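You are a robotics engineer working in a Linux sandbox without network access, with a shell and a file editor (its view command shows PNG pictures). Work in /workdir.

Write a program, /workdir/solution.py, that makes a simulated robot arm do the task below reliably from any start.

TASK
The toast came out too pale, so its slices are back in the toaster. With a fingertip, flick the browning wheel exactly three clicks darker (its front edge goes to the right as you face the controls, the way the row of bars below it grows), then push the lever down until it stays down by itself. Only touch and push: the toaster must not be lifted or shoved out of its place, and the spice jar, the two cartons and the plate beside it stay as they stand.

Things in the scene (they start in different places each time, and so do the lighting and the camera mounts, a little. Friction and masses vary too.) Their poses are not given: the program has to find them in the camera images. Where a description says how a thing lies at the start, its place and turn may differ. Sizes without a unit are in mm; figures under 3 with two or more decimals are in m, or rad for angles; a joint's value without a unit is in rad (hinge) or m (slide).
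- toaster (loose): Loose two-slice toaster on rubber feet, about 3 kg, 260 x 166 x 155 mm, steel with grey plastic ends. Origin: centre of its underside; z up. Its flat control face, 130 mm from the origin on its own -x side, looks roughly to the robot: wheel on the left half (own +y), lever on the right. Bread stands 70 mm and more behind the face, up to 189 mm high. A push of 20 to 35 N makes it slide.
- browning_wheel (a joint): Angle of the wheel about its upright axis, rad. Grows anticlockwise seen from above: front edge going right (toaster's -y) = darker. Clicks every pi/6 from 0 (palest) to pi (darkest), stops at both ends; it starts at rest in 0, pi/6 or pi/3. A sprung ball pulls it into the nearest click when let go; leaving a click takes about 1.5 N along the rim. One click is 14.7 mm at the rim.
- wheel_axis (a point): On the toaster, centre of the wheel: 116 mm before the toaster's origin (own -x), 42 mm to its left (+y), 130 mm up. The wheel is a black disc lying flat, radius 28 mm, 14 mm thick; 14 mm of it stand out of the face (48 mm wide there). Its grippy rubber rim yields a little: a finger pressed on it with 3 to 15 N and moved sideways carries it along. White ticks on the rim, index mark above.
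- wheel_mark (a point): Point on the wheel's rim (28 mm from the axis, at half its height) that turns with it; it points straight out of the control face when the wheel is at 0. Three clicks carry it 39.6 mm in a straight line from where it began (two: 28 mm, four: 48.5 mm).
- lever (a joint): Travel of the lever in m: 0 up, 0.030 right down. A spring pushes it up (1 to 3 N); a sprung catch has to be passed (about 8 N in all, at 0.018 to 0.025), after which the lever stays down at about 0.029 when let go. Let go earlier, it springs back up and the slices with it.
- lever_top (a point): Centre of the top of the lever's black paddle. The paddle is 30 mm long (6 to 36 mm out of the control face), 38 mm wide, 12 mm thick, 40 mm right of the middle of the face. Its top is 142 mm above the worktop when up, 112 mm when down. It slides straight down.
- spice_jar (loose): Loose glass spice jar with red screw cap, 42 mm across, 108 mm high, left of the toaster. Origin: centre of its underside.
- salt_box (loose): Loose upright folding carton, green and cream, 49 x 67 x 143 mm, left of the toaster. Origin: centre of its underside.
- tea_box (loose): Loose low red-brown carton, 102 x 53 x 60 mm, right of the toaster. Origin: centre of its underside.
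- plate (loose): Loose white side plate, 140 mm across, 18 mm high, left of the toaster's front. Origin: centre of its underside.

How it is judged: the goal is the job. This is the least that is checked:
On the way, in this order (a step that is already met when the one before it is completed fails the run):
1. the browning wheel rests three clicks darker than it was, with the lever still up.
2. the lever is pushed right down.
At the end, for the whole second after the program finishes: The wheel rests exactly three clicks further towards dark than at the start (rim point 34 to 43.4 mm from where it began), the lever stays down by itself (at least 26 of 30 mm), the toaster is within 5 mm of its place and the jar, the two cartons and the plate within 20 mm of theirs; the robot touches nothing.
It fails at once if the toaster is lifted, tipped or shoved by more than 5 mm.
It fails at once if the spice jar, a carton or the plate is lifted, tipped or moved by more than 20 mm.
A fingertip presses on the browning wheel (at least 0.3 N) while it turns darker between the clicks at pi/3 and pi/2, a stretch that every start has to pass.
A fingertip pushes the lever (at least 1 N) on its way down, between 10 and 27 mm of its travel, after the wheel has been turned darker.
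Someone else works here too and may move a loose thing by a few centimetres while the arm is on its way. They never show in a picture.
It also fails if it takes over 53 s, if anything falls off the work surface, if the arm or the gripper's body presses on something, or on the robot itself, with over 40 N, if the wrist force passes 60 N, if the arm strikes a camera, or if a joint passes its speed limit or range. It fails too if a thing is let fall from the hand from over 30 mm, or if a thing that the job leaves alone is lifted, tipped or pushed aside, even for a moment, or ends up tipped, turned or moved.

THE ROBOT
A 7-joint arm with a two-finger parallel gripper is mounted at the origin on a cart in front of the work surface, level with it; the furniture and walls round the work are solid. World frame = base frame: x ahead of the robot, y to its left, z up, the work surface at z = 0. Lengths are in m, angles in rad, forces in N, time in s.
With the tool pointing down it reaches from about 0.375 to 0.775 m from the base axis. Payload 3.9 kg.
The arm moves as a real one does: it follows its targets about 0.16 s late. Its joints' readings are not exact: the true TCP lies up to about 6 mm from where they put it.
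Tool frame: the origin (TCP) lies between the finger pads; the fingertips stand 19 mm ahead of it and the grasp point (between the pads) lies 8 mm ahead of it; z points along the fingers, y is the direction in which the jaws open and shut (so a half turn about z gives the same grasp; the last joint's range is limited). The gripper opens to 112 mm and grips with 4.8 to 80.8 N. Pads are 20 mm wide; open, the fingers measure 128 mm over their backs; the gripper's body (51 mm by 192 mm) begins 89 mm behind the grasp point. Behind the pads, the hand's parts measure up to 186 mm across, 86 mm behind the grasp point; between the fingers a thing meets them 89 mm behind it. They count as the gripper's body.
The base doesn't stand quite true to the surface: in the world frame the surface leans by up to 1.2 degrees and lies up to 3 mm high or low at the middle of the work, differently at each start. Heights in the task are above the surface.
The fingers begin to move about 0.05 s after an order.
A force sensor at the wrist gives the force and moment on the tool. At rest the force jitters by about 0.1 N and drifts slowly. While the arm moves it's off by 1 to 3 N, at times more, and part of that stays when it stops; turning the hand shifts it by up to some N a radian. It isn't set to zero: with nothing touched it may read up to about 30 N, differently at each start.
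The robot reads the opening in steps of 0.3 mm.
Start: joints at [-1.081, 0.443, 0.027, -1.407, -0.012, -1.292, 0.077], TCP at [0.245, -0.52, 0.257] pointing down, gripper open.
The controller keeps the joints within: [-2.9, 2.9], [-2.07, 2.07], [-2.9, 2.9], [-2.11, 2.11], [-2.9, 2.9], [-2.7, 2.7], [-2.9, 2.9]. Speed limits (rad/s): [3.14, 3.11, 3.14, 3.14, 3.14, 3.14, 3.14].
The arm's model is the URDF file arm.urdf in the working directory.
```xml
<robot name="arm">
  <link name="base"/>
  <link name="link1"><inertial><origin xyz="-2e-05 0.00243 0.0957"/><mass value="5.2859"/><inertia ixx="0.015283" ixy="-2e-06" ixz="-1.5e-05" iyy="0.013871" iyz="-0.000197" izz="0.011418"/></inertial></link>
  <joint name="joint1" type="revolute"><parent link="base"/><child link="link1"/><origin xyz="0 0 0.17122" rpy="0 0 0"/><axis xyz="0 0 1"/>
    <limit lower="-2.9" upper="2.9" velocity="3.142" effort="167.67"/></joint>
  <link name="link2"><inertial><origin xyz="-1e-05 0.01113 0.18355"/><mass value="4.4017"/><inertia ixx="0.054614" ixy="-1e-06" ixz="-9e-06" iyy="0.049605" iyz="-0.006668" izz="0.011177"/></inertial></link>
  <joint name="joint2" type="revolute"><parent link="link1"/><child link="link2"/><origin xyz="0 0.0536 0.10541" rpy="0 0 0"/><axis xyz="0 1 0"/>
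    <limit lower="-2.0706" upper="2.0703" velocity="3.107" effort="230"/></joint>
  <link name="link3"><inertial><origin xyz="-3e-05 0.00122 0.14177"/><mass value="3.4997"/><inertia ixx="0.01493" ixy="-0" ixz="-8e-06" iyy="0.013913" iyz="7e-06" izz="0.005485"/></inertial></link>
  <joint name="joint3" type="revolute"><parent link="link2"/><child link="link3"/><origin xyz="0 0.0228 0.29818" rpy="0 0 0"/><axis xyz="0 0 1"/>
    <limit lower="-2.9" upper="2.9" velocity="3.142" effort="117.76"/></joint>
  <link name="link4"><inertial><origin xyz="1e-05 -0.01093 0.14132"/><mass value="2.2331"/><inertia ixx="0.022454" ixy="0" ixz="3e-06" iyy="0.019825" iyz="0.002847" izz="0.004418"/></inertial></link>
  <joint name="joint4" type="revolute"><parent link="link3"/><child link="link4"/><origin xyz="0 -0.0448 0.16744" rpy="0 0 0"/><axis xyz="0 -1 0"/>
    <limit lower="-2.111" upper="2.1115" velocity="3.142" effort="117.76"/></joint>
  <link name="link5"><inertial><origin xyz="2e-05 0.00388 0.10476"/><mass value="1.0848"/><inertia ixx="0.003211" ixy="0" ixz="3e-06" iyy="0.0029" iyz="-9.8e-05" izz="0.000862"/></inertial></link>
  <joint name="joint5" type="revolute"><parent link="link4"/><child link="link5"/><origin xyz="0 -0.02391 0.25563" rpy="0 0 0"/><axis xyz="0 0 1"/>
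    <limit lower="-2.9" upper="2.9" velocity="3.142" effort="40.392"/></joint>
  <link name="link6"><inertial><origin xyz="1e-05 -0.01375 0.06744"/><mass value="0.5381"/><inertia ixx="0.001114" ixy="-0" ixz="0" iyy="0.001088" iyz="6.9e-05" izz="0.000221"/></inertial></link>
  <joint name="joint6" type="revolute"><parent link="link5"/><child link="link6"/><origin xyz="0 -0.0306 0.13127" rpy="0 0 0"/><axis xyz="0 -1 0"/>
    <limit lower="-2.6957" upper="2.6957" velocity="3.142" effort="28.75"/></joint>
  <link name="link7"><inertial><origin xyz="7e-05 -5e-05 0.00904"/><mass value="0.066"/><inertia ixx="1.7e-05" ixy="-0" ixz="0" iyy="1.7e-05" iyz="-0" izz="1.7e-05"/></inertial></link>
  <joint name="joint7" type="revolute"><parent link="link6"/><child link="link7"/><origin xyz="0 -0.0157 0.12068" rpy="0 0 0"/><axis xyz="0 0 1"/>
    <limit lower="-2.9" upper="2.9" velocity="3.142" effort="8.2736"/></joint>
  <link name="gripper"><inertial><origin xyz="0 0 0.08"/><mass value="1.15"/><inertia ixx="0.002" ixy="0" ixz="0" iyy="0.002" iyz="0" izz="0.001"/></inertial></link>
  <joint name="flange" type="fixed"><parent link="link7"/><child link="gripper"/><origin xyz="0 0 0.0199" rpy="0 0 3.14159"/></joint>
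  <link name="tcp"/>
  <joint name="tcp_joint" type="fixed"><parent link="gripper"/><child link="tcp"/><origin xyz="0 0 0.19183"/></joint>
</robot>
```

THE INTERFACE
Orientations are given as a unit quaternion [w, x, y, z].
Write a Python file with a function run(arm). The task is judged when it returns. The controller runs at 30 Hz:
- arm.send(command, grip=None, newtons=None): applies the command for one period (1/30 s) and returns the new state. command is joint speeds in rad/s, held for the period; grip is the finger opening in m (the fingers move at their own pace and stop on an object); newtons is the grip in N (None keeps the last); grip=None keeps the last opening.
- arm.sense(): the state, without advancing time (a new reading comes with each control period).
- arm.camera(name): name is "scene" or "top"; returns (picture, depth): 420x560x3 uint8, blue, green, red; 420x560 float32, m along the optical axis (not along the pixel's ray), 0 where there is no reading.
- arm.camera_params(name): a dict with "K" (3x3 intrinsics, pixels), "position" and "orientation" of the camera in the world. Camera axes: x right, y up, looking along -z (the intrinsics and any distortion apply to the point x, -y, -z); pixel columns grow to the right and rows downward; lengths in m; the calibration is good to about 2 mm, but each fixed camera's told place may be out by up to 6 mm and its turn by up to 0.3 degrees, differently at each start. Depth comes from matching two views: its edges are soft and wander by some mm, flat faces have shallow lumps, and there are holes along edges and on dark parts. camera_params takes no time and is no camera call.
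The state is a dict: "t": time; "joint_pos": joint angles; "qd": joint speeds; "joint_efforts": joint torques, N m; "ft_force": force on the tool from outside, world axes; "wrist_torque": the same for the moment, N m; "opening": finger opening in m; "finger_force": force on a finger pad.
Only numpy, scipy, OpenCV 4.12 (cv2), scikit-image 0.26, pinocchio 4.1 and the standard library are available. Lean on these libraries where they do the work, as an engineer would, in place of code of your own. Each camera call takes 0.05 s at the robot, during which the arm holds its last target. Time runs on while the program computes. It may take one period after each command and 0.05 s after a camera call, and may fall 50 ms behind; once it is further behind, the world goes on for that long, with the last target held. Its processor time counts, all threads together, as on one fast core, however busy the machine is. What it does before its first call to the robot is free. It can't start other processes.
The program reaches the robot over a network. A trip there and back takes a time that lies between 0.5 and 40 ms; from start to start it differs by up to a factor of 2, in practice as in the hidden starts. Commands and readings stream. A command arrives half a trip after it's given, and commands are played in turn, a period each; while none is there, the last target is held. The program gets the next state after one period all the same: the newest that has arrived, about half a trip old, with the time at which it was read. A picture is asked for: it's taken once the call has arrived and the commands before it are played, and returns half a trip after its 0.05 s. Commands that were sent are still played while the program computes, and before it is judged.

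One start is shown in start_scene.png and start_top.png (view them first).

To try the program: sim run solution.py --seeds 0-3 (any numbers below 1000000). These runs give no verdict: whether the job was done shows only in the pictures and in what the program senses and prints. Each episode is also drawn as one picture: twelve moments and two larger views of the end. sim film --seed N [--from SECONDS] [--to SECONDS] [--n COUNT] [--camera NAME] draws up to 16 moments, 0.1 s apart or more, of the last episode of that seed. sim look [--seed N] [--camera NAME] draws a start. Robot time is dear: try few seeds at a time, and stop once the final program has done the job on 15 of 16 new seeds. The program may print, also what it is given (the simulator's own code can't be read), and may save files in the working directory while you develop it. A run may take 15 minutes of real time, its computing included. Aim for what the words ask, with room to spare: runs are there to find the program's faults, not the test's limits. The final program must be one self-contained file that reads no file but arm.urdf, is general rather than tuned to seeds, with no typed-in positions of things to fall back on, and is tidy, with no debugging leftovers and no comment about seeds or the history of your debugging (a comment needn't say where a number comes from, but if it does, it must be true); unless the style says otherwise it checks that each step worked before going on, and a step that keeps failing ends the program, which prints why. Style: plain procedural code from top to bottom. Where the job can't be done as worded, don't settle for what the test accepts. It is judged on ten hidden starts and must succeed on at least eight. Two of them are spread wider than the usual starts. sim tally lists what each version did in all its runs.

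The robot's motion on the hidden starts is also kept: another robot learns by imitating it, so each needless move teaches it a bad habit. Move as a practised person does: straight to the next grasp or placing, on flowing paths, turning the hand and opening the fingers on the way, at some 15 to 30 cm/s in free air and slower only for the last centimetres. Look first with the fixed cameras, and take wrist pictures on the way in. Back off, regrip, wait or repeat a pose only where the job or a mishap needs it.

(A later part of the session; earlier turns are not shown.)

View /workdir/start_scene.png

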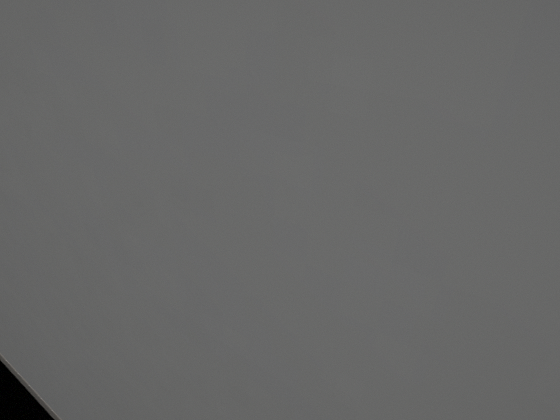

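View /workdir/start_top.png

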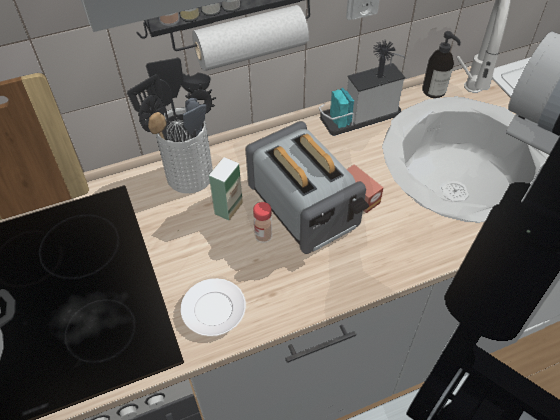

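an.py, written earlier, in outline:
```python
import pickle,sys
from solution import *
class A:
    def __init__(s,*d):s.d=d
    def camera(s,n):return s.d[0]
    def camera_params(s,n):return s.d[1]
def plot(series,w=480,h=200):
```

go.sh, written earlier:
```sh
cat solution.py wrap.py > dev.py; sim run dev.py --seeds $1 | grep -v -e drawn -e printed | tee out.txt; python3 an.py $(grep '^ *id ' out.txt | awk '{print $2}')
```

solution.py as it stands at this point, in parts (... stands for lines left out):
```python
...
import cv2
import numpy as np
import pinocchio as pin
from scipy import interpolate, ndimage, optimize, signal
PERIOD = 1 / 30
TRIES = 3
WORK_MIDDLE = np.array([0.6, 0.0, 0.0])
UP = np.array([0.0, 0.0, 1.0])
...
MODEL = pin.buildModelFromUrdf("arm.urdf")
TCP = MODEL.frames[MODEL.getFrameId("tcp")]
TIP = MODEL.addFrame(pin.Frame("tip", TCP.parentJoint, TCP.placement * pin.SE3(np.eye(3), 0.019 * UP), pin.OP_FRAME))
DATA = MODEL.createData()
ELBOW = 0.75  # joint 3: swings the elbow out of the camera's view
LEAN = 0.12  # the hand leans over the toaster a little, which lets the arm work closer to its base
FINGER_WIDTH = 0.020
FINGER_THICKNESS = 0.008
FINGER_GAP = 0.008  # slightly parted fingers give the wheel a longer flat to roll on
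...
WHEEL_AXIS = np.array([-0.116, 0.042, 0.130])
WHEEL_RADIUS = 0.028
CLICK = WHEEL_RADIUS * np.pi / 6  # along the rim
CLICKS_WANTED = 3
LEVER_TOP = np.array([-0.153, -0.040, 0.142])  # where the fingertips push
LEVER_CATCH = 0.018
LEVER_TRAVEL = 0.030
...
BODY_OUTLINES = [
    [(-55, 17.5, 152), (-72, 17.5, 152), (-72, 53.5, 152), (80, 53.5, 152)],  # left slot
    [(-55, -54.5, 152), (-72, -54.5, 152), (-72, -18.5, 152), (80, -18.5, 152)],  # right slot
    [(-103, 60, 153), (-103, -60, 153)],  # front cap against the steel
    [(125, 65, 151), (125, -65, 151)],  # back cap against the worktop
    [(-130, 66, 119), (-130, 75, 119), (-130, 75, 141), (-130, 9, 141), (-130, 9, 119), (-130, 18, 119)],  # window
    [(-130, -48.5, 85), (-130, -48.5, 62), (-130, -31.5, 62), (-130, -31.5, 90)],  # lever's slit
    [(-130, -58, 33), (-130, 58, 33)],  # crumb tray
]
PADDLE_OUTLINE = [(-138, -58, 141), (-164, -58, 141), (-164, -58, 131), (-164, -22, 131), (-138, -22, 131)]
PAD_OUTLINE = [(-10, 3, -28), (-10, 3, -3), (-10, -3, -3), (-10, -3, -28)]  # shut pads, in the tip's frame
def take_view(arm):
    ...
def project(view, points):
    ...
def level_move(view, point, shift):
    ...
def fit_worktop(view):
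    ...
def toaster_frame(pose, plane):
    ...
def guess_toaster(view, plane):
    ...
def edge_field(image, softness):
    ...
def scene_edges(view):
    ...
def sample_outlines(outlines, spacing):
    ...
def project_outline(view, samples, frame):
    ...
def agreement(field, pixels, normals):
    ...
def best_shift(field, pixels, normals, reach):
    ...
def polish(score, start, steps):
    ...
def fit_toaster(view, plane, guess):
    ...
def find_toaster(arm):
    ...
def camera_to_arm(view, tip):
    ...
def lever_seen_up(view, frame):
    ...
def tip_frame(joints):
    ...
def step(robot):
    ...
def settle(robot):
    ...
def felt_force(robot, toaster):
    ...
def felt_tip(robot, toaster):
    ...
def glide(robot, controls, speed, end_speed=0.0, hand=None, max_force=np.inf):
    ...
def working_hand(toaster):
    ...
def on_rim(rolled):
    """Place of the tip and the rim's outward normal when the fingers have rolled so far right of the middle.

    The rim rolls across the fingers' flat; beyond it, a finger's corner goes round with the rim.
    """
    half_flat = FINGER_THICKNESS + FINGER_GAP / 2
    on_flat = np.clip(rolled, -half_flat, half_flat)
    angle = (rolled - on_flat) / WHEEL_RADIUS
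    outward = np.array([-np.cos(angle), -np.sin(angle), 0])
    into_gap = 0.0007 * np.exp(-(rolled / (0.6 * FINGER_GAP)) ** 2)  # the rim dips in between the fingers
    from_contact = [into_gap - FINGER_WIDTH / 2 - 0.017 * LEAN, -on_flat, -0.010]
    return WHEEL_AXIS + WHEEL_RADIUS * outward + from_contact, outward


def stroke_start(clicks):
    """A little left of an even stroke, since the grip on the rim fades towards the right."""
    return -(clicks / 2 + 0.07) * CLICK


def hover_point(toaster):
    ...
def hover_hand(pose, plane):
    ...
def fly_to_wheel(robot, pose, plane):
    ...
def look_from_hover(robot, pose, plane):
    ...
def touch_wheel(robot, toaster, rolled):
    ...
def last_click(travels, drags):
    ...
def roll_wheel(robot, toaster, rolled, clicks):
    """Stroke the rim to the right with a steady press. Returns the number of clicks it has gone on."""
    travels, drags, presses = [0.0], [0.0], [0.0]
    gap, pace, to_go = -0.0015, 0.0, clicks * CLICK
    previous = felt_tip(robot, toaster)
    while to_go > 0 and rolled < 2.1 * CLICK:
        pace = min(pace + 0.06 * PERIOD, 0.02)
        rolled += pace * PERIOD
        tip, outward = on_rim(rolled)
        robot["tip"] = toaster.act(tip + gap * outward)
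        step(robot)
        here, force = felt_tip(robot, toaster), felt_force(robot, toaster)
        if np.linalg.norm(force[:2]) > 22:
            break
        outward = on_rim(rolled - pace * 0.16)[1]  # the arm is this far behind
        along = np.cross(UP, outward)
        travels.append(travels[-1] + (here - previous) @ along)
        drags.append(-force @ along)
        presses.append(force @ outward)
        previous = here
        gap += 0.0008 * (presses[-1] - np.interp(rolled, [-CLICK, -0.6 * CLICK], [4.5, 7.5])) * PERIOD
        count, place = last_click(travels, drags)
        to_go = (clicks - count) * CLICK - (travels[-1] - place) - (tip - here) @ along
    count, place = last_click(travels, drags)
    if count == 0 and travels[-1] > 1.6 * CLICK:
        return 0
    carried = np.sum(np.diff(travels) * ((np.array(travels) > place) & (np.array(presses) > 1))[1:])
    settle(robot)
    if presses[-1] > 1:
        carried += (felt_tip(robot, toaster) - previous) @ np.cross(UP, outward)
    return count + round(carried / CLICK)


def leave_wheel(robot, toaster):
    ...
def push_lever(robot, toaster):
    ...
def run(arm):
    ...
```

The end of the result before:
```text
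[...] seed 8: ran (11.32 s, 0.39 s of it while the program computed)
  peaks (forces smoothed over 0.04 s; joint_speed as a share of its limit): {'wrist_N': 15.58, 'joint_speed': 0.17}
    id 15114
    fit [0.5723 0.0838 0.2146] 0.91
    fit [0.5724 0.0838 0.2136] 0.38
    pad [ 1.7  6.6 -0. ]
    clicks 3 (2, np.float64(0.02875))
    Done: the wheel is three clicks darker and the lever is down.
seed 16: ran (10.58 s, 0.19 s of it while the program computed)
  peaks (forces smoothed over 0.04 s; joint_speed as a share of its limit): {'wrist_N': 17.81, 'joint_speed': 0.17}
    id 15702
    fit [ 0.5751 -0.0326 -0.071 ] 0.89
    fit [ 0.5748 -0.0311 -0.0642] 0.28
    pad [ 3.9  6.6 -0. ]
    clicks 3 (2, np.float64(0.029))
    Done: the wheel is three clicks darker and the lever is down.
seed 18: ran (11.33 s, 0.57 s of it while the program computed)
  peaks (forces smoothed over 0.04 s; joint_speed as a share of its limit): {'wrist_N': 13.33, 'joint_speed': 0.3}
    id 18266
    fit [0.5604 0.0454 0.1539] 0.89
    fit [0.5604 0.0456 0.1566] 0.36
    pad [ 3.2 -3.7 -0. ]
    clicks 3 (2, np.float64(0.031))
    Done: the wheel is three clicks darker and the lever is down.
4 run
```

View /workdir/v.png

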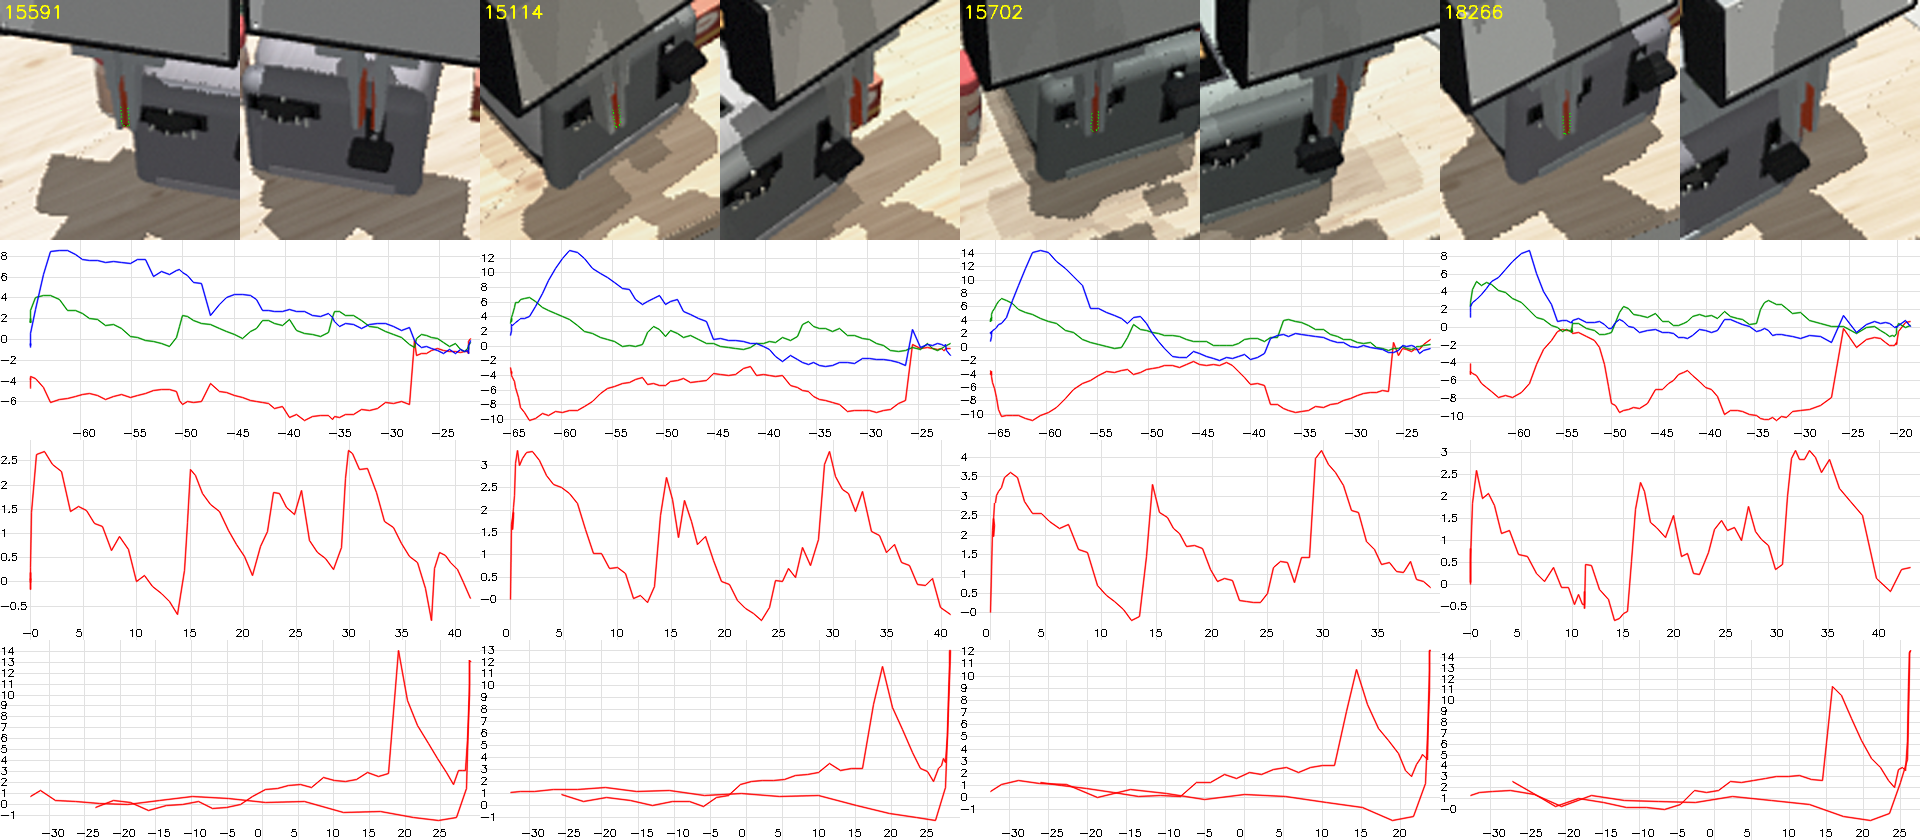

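```bash
cd /workdir; python3 - <<'E'
s=open('solution.py').read()
s=s.replace('''    from_contact = [into_gap - FINGER_WIDTH / 2 - 0.017 * LEAN, -on_flat, -0.010]
    return WHEEL_AXIS + WHEEL_RADIUS * outward + from_contact, outward''','''    into_rubber = min(0.45 * max(rolled - half_flat, 0), 0.0035)  # the trailing corner sinks in deeper
    from_contact = [into_gap - FINGER_WIDTH / 2 - 0.017 * LEAN, -on_flat, -0.010]
    return WHEEL_AXIS + (WHEEL_RADIUS - into_rubber) * outward + from_contact, outward''')
s=s.replace('clicks / 2 + 0.07','clicks / 2 + 0.17')
s=s.replace('np.interp(rolled, [-CLICK, -0.6 * CLICK], [4.5, 7.5])','np.interp(travels[-1], [0, 0.003], [4.5, 7.5])')
open('solution.py','w').write(s)
E
cat > hov.py <<'E'
from an import *
import glob,solution as S
for f in sorted(glob.glob('logs/1*.pkl')):
    log,pics,p,L=pickle.load(open(f,'rb'));v=take_view(A(pics[1][0],p));pl=L['plane'];po=L['pose']
    F=scene_edges(v);sm=sample_outlines(BODY_OUTLINES+[PADDLE_OUTLINE],4);best=[];R=40
    for dy in np.linspace(-.42,.42,15):
        px,n=project_outline(v,sm,toaster_frame(po+[0,0,dy],pl))
        w=np.lib.stride_tricks.sliding_window_view(F,(2*R+1,)*2,axis=(1,2));c,r=(np.round(px).astype(int)-R).T
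        sc=np.tensordot(n.T,w[:,r,c],2)/len(px)
        if abs(dy)<.01:true=sc[R-1:R+2,R-1:R+2].max()
        if abs(dy)<.13:sc[R-5:R+6,R-5:R+6]=0
        best.append(sc.max())
    rs=np.random.RandomState(0);e=[]
    for i in range(8):
        g=po+rs.uniform(-1,1,3)*[.045,.045,.3];q,_=fit_toaster(v,pl,g);e.append(np.linalg.norm(toaster_frame(q,pl).act(WHEEL_AXIS)-toaster_frame(po,pl).act(WHEEL_AXIS)))
    print(f,round(true,2),round(max(best),2),(np.array(e)*1e3).round(1))
E
python3 hov.py; bash go.sh 4-7,9,10,12,19
```

View /workdir/v.png

```text
logs/11581.pkl 0.44 0.32 [0.2 0.1 0.4 0.2 0.1 0.2 0.1 0. ]
logs/13402.pkl 0.44 0.3 [0.4 0.1 0.  0.2 0.3 0.  0.3 1.3]
logs/15114.pkl 0.38 0.25 [0.1 0.1 0.1 0.4 0.1 0.2 0.1 0.2]
logs/15246.pkl 0.42 0.32 [0.2 0.2 0.6 0.1 0.1 0.2 0.1 0.3]
logs/15591.pkl 0.67 0.43 [0.3 0.2 0.3 0.3 0.4 0.2 0.4 0.3]
logs/15702.pkl 0.28 0.22 [0.2 0.1 0.4 0.1 0.6 0.8 0.3 0.6]
logs/18266.pkl 0.37 0.2 [0.3 0.2 0.2 0.1 0.  0.  0.1 0. ]
seed 4: ran (10.57 s, 0.18 s of it while the program computed)
  peaks (forces smoothed over 0.04 s; joint_speed as a share of its limit): {'wrist_N': 10.8, 'joint_speed': 0.19}
    id 11914
    fit [ 0.5995 -0.0341  0.3146] 0.91
    fit [ 0.5991 -0.0342  0.3195] 0.5
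    pad [11.6 -0.1 -0. ]
    clicks 3 (2, np.float64(0.02925))
    Done: the wheel is three clicks darker and the lever is down.
seed 5: ran (11.17 s, 0.15 s of it while the program computed)
  peaks (forces smoothed over 0.04 s; joint_speed as a share of its limit): {'wrist_N': 16.21, 'joint_speed': 0.16}
    id 15760
    fit [ 0.6228 -0.0338 -0.3985] 0.81
    fit [ 0.6226 -0.0345 -0.3907] 0.37
    pad [ 7.6  3.3 -0. ]
    clicks 3 (2, np.float64(0.02925))
    Done: the wheel is three clicks darker and the lever is down.
seed 6: ran (10.56 s, 0.27 s of it while the program computed)
  peaks (forces smoothed over 0.04 s; joint_speed as a share of its limit): {'wrist_N': 15.69, 'joint_speed': 0.19}
    id 13362
    fit [ 0.6178 -0.0395  0.2681] 0.86
    fit [ 0.6177 -0.0385  0.2678] 0.45
    pad [-1.9  4.8 -0. ]
    clicks 3 (2, np.float64(0.02825))
    Done: the wheel is three clicks darker and the lever is down.
seed 7: ran (11.11 s, 0.35 s of it while the program computed)
  peaks (forces smoothed over 0.04 s; joint_speed as a share of its limit): {'wrist_N': 16.77, 'joint_speed': 0.17}
    id 14390
    fit [0.6086 0.0359 0.2434] 0.88
    fit [0.6085 0.0372 0.2452] 0.4
    pad [-0.5  2.8 -0. ]
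    clicks 3 (2, np.float64(0.03025))
    Done: the wheel is three clicks darker and the lever is down.
seed 9: ran (11.37 s, 0.18 s of it while the program computed)
  peaks (forces smoothed over 0.04 s; joint_speed as a share of its limit): {'wrist_N': 17.75, 'joint_speed': 0.15}
    id 14485
    fit [ 0.6932 -0.0299 -0.4109] 0.76
    fit [ 0.6941 -0.0253 -0.3835] 0.46
    pad [-3.3  2.8  0. ]
    clicks 3 (2, np.float64(0.029500000000000002))
    Done: the wheel is three clicks darker and the lever is down.
seed 10: ran (11.18 s, 0.26 s of it while the program computed)
  peaks (forces smoothed over 0.04 s; joint_speed as a share of its limit): {'wrist_N': 18.65, 'joint_speed': 0.16}
    id 12952
    fit [0.625  0.0614 0.0993] 0.88
    fit [0.6253 0.0634 0.1114] 0.32
    pad [ 3.9  2.2 -0. ]
    clicks 3 (2, np.float64(0.02875))
    Done: the wheel is three clicks darker and the lever is down.
seed 12: ran (10.76 s, 0.23 s of it while the program computed)
  peaks (forces smoothed over 0.04 s; joint_speed as a share of its limit): {'wrist_N': 18.76, 'joint_speed': 0.17}
    id 16862
    fit [ 0.6682 -0.0632 -0.2023] 0.79
    fit [ 0.6681 -0.063  -0.2022] 0.34
    pad [5.6 0.9 0. ]
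    clicks 3 (2, np.float64(0.02925))
    Done: the wheel is three clicks darker and the lever is down.
seed 19: ran (11.07 s, 0.38 s of it while the program computed)
  peaks (forces smoothed over 0.04 s; joint_speed as a share of its limit): {'wrist_N': 13.3, 'joint_speed': 0.18}
    id 16612
    fit [0.6615 0.0143 0.5638] 0.9
    fit [0.6605 0.0157 0.5644] 0.46
    pad [ 0.3 -5.5 -0. ]
    clicks 3 (2, np.float64(0.02925))
    Done: the wheel is three clicks darker and the lever is down.
8 run
```

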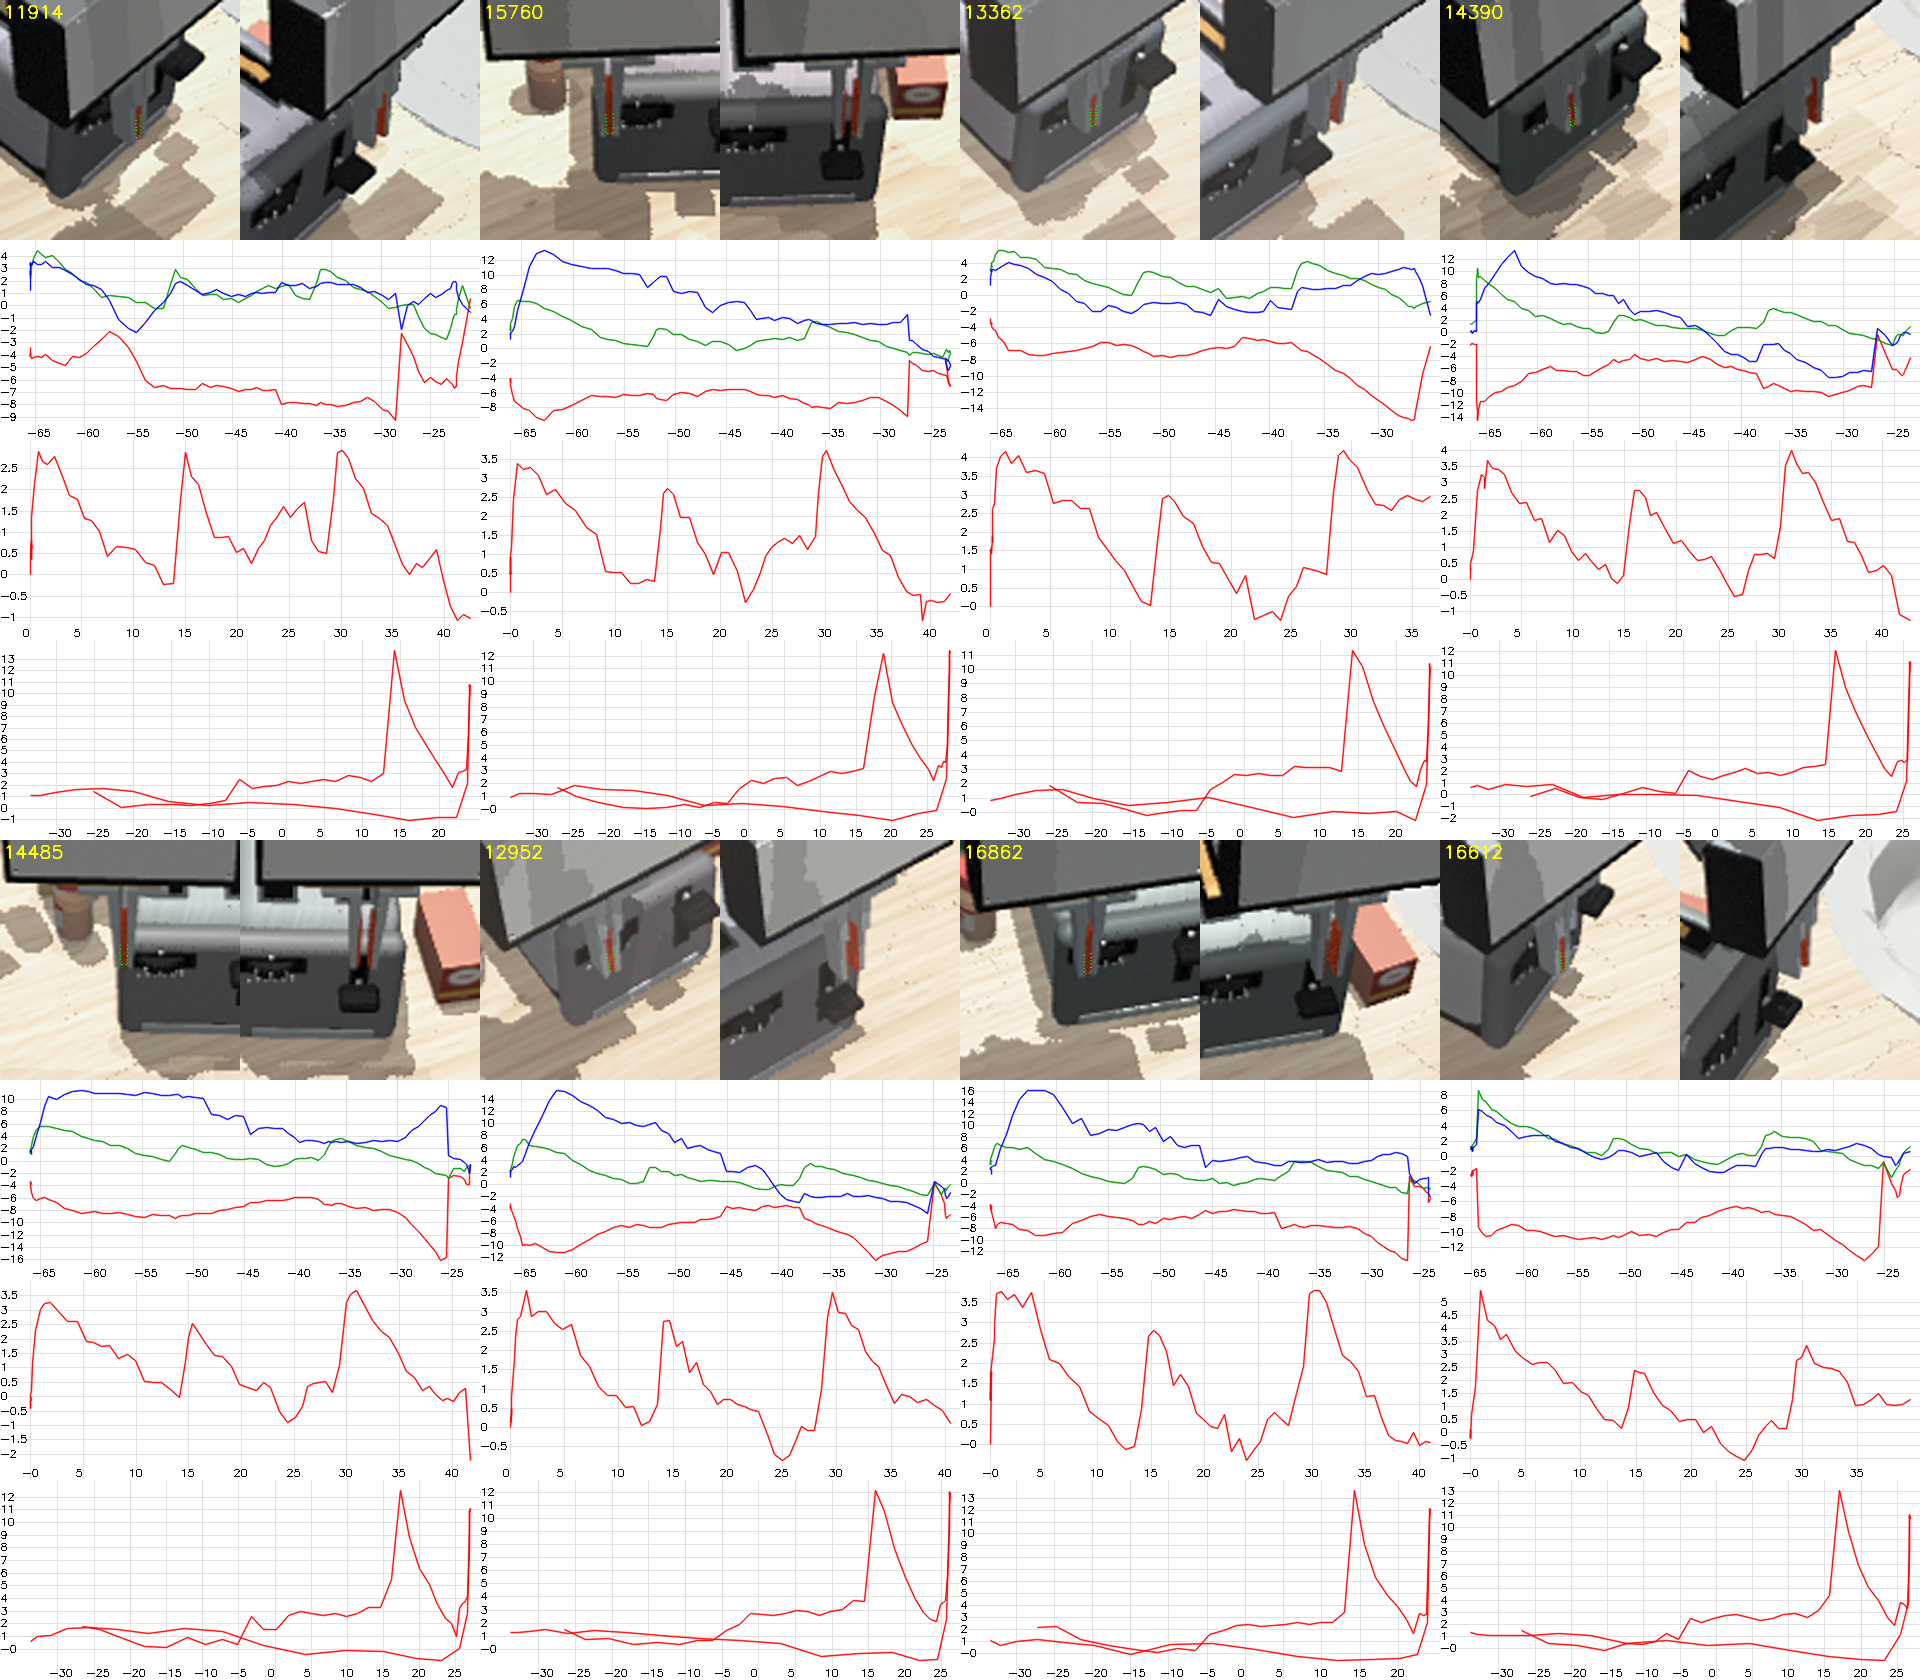

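```bash
cd /workdir; cat > hov.py <<'E'
from an import *
import glob
D=[]
for f in sorted(glob.glob('logs/1*.pkl')):
    log,pics,p,L=pickle.load(open(f,'rb'));v=take_view(A(pics[1][0],p));v0=take_view(A(pics[0][0],p));D.append((v,scene_edges(v),L['plane'],L['pose'],v0))
def margin(O):
  out=[]
  for v,F,pl,po,_ in D:
    sm=sample_outlines(O+[PADDLE_OUTLINE],4);best=[];R=36
    for dy in np.linspace(-.36,.36,13):
        px,n=project_outline(v,sm,toaster_frame(po+[0,0,dy],pl))
        w=np.lib.stride_tricks.sliding_window_view(F,(2*R+1,)*2,axis=(1,2));c,r=(np.round(px).astype(int)-R).T
        sc=np.tensordot(n.T,w[:,r,c],2)/len(px)
        if abs(dy)<.01:true=sc[R-1:R+2,R-1:R+2].max()
        if abs(dy)<.13:sc[R-7:R+8,R-7:R+8]=0
        best.append(sc.max())
    out.append((true,max(best)))
  o=np.array(out);print(o[:,0].round(2),'\n',(o[:,0]/o[:,1]).round(2))
X=[[(-130,65,8),(-130,-65,8)][::-1],[(-124,-82,130),(-124,-82,25)],[(95,80,3),(-95,80,3)][::-1],[(102,-55,153),(102,55,153)],[(-95,77,13),(95,77,13)][::-1]]
X[0]=[(-130,-65,8),(-130,65,8)]
offs=np.arange(-4,4.01,.125)
for l in X:
    S=sample_outlines([l],2);res=[]
    for _,_,pl,po,v in D:
        F=edge_field(cv2.cvtColor(v['picture'],cv2.COLOR_BGR2GRAY),30);uv,n=project_outline(v,S,toaster_frame(po,pl))
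        pr=[agreement(F,uv+o*n,n) for o in offs];res.append((po[2],offs[np.argmax(pr)],max(pr)))
    print(l);print(np.array(sorted(res)).T.round(1))
margin(BODY_OUTLINES)
for i in range(len(X)):margin(BODY_OUTLINES+[X[i]])
margin(BODY_OUTLINES+X[:3])
I=[]
for f in sorted(glob.glob('logs/1*.pkl')):
    log,pics,p,L=pickle.load(open(f,'rb'));a,b=[cv2.cvtColor(pics[i][0][0],6)[100:370,120:460] for i in(0,-1)];I.append(np.dstack([a,a,b]))
cv2.imwrite('v.png',np.vstack([np.hstack(I[i:i+5]) for i in range(0,15,5)]))
E
python3 -c "
import numpy as np;np.set_printoptions(linewidth=200,suppress=True);exec(open('hov.py').read())"
```

View /workdir/v.png

```text
[(-130, -65, 8), (-130, 65, 8)]
[[-0.6 -0.4 -0.4 -0.2 -0.2 -0.1  0.   0.1  0.2  0.2  0.2  0.3  0.3  0.5  0.6]
 [ 2.6  2.6 -2.2  1.8 -1.4  2.2  2.2  1.4  1.1  2.   2.4 -3.9 -0.5  2.   0.5]
 [ 0.5  0.6  0.5  0.7  0.5  0.3  0.5  0.5  0.6  0.6  0.5  0.4  0.5  0.6  0.6]]
[(-124, -82, 130), (-124, -82, 25)]
[[-0.6 -0.4 -0.4 -0.2 -0.2 -0.1  0.   0.1  0.2  0.2  0.2  0.3  0.3  0.5  0.6]
 [ 1.2 -0.8  0.8 -0.2 -0.6  0.4 -0.5  0.5 -0.2  0.5  0.6  0.5 -0.1 -0.2  0.4]
 [ 0.8  0.9  0.8  0.5  0.6  0.9  0.5  0.7  0.6  0.3  0.5  0.4  0.4  0.4  0.4]]
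[(-95, 80, 3), (95, 80, 3)]
[[-0.6 -0.4 -0.4 -0.2 -0.2 -0.1  0.   0.1  0.2  0.2  0.2  0.3  0.3  0.5  0.6]
 [ 2.4 -0.1  0.2 -1.5 -2.5 -2.2 -1.9 -3.8 -2.5 -2.6 -3.4 -2.5 -3.5 -3.1 -3.8]
 [ 0.2  0.5  0.7  0.5  0.6  0.5  0.8  0.5  0.7  0.8  0.6  0.6  0.6  0.5  0.4]]
[(102, -55, 153), (102, 55, 153)]
[[-0.6 -0.4 -0.4 -0.2 -0.2 -0.1  0.   0.1  0.2  0.2  0.2  0.3  0.3  0.5  0.6]
 [ 2.   2.6  1.4  1.6  1.2  0.8  0.8  2.1  2.1  1.8  1.   0.9  1.4  1.2  1.4]
 [ 0.4  0.6  0.6  0.5  0.7  0.6  0.6  0.4  0.4  0.5  0.5  0.5  0.5  0.4  0.5]]
[(95, 77, 13), (-95, 77, 13)]
[[-0.6 -0.4 -0.4 -0.2 -0.2 -0.1  0.   0.1  0.2  0.2  0.2  0.3  0.3  0.5  0.6]
 [ 1.5  2.6  1.8  4.  -3.1  3.4  2.1  3.8  3.   2.8  3.   2.2  3.   2.6  3.4]
 [ 0.1  0.3  0.2  0.1  0.   0.   0.4  0.1  0.2  0.4  0.4  0.3  0.3  0.4  0.3]]
[0.44 0.5  0.33 0.45 0.44 0.41 0.47 0.38 0.42 0.67 0.28 0.37 0.46 0.35 0.37] 
 [1.57 1.78 1.58 1.79 1.6  1.66 1.26 1.53 1.4  1.55 1.28 1.3  1.61 1.33 1.86]
[0.47 0.54 0.36 0.5  0.45 0.43 0.48 0.41 0.43 0.63 0.31 0.4  0.5  0.38 0.37] 
 [1.59 1.64 1.75 1.7  1.49 1.66 1.27 1.46 1.37 1.47 1.39 1.21 1.71 1.27 1.79]
[0.42 0.49 0.37 0.46 0.47 0.42 0.51 0.39 0.46 0.68 0.34 0.43 0.43 0.39 0.4 ] 
 [1.62 1.64 1.6  1.67 1.7  1.68 1.6  1.54 1.66 1.44 1.49 1.57 1.59 1.55 1.86]
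[0.4  0.53 0.28 0.48 0.49 0.45 0.48 0.42 0.41 0.57 0.29 0.39 0.41 0.35 0.35] 
 [1.51 1.75 1.33 1.58 1.99 1.66 1.44 1.87 1.47 1.55 1.33 1.54 1.41 1.48 1.58]
[0.46 0.52 0.31 0.48 0.47 0.41 0.43 0.36 0.41 0.6  0.31 0.32 0.48 0.32 0.33] 
 [1.7  1.67 1.67 1.65 1.46 1.6  1.26 1.69 1.36 1.54 1.46 1.3  1.56 1.4  1.5 ]
[0.35 0.3  0.24 0.41 0.41 0.21 0.37 0.2  0.29 0.56 0.18 0.33 0.32 0.2  0.24] 
 [1.34 1.3  1.24 1.56 1.52 0.92 1.24 0.97 1.05 1.55 0.9  1.32 1.26 0.79 1.52]
[0.41 0.54 0.35 0.52 0.51 0.48 0.52 0.45 0.46 0.57 0.35 0.45 0.42 0.39 0.38] 
 [1.66 1.72 1.49 1.69 2.09 1.7  1.55 1.85 1.65 1.38 1.25 1.63 1.46 1.52 1.83]
```

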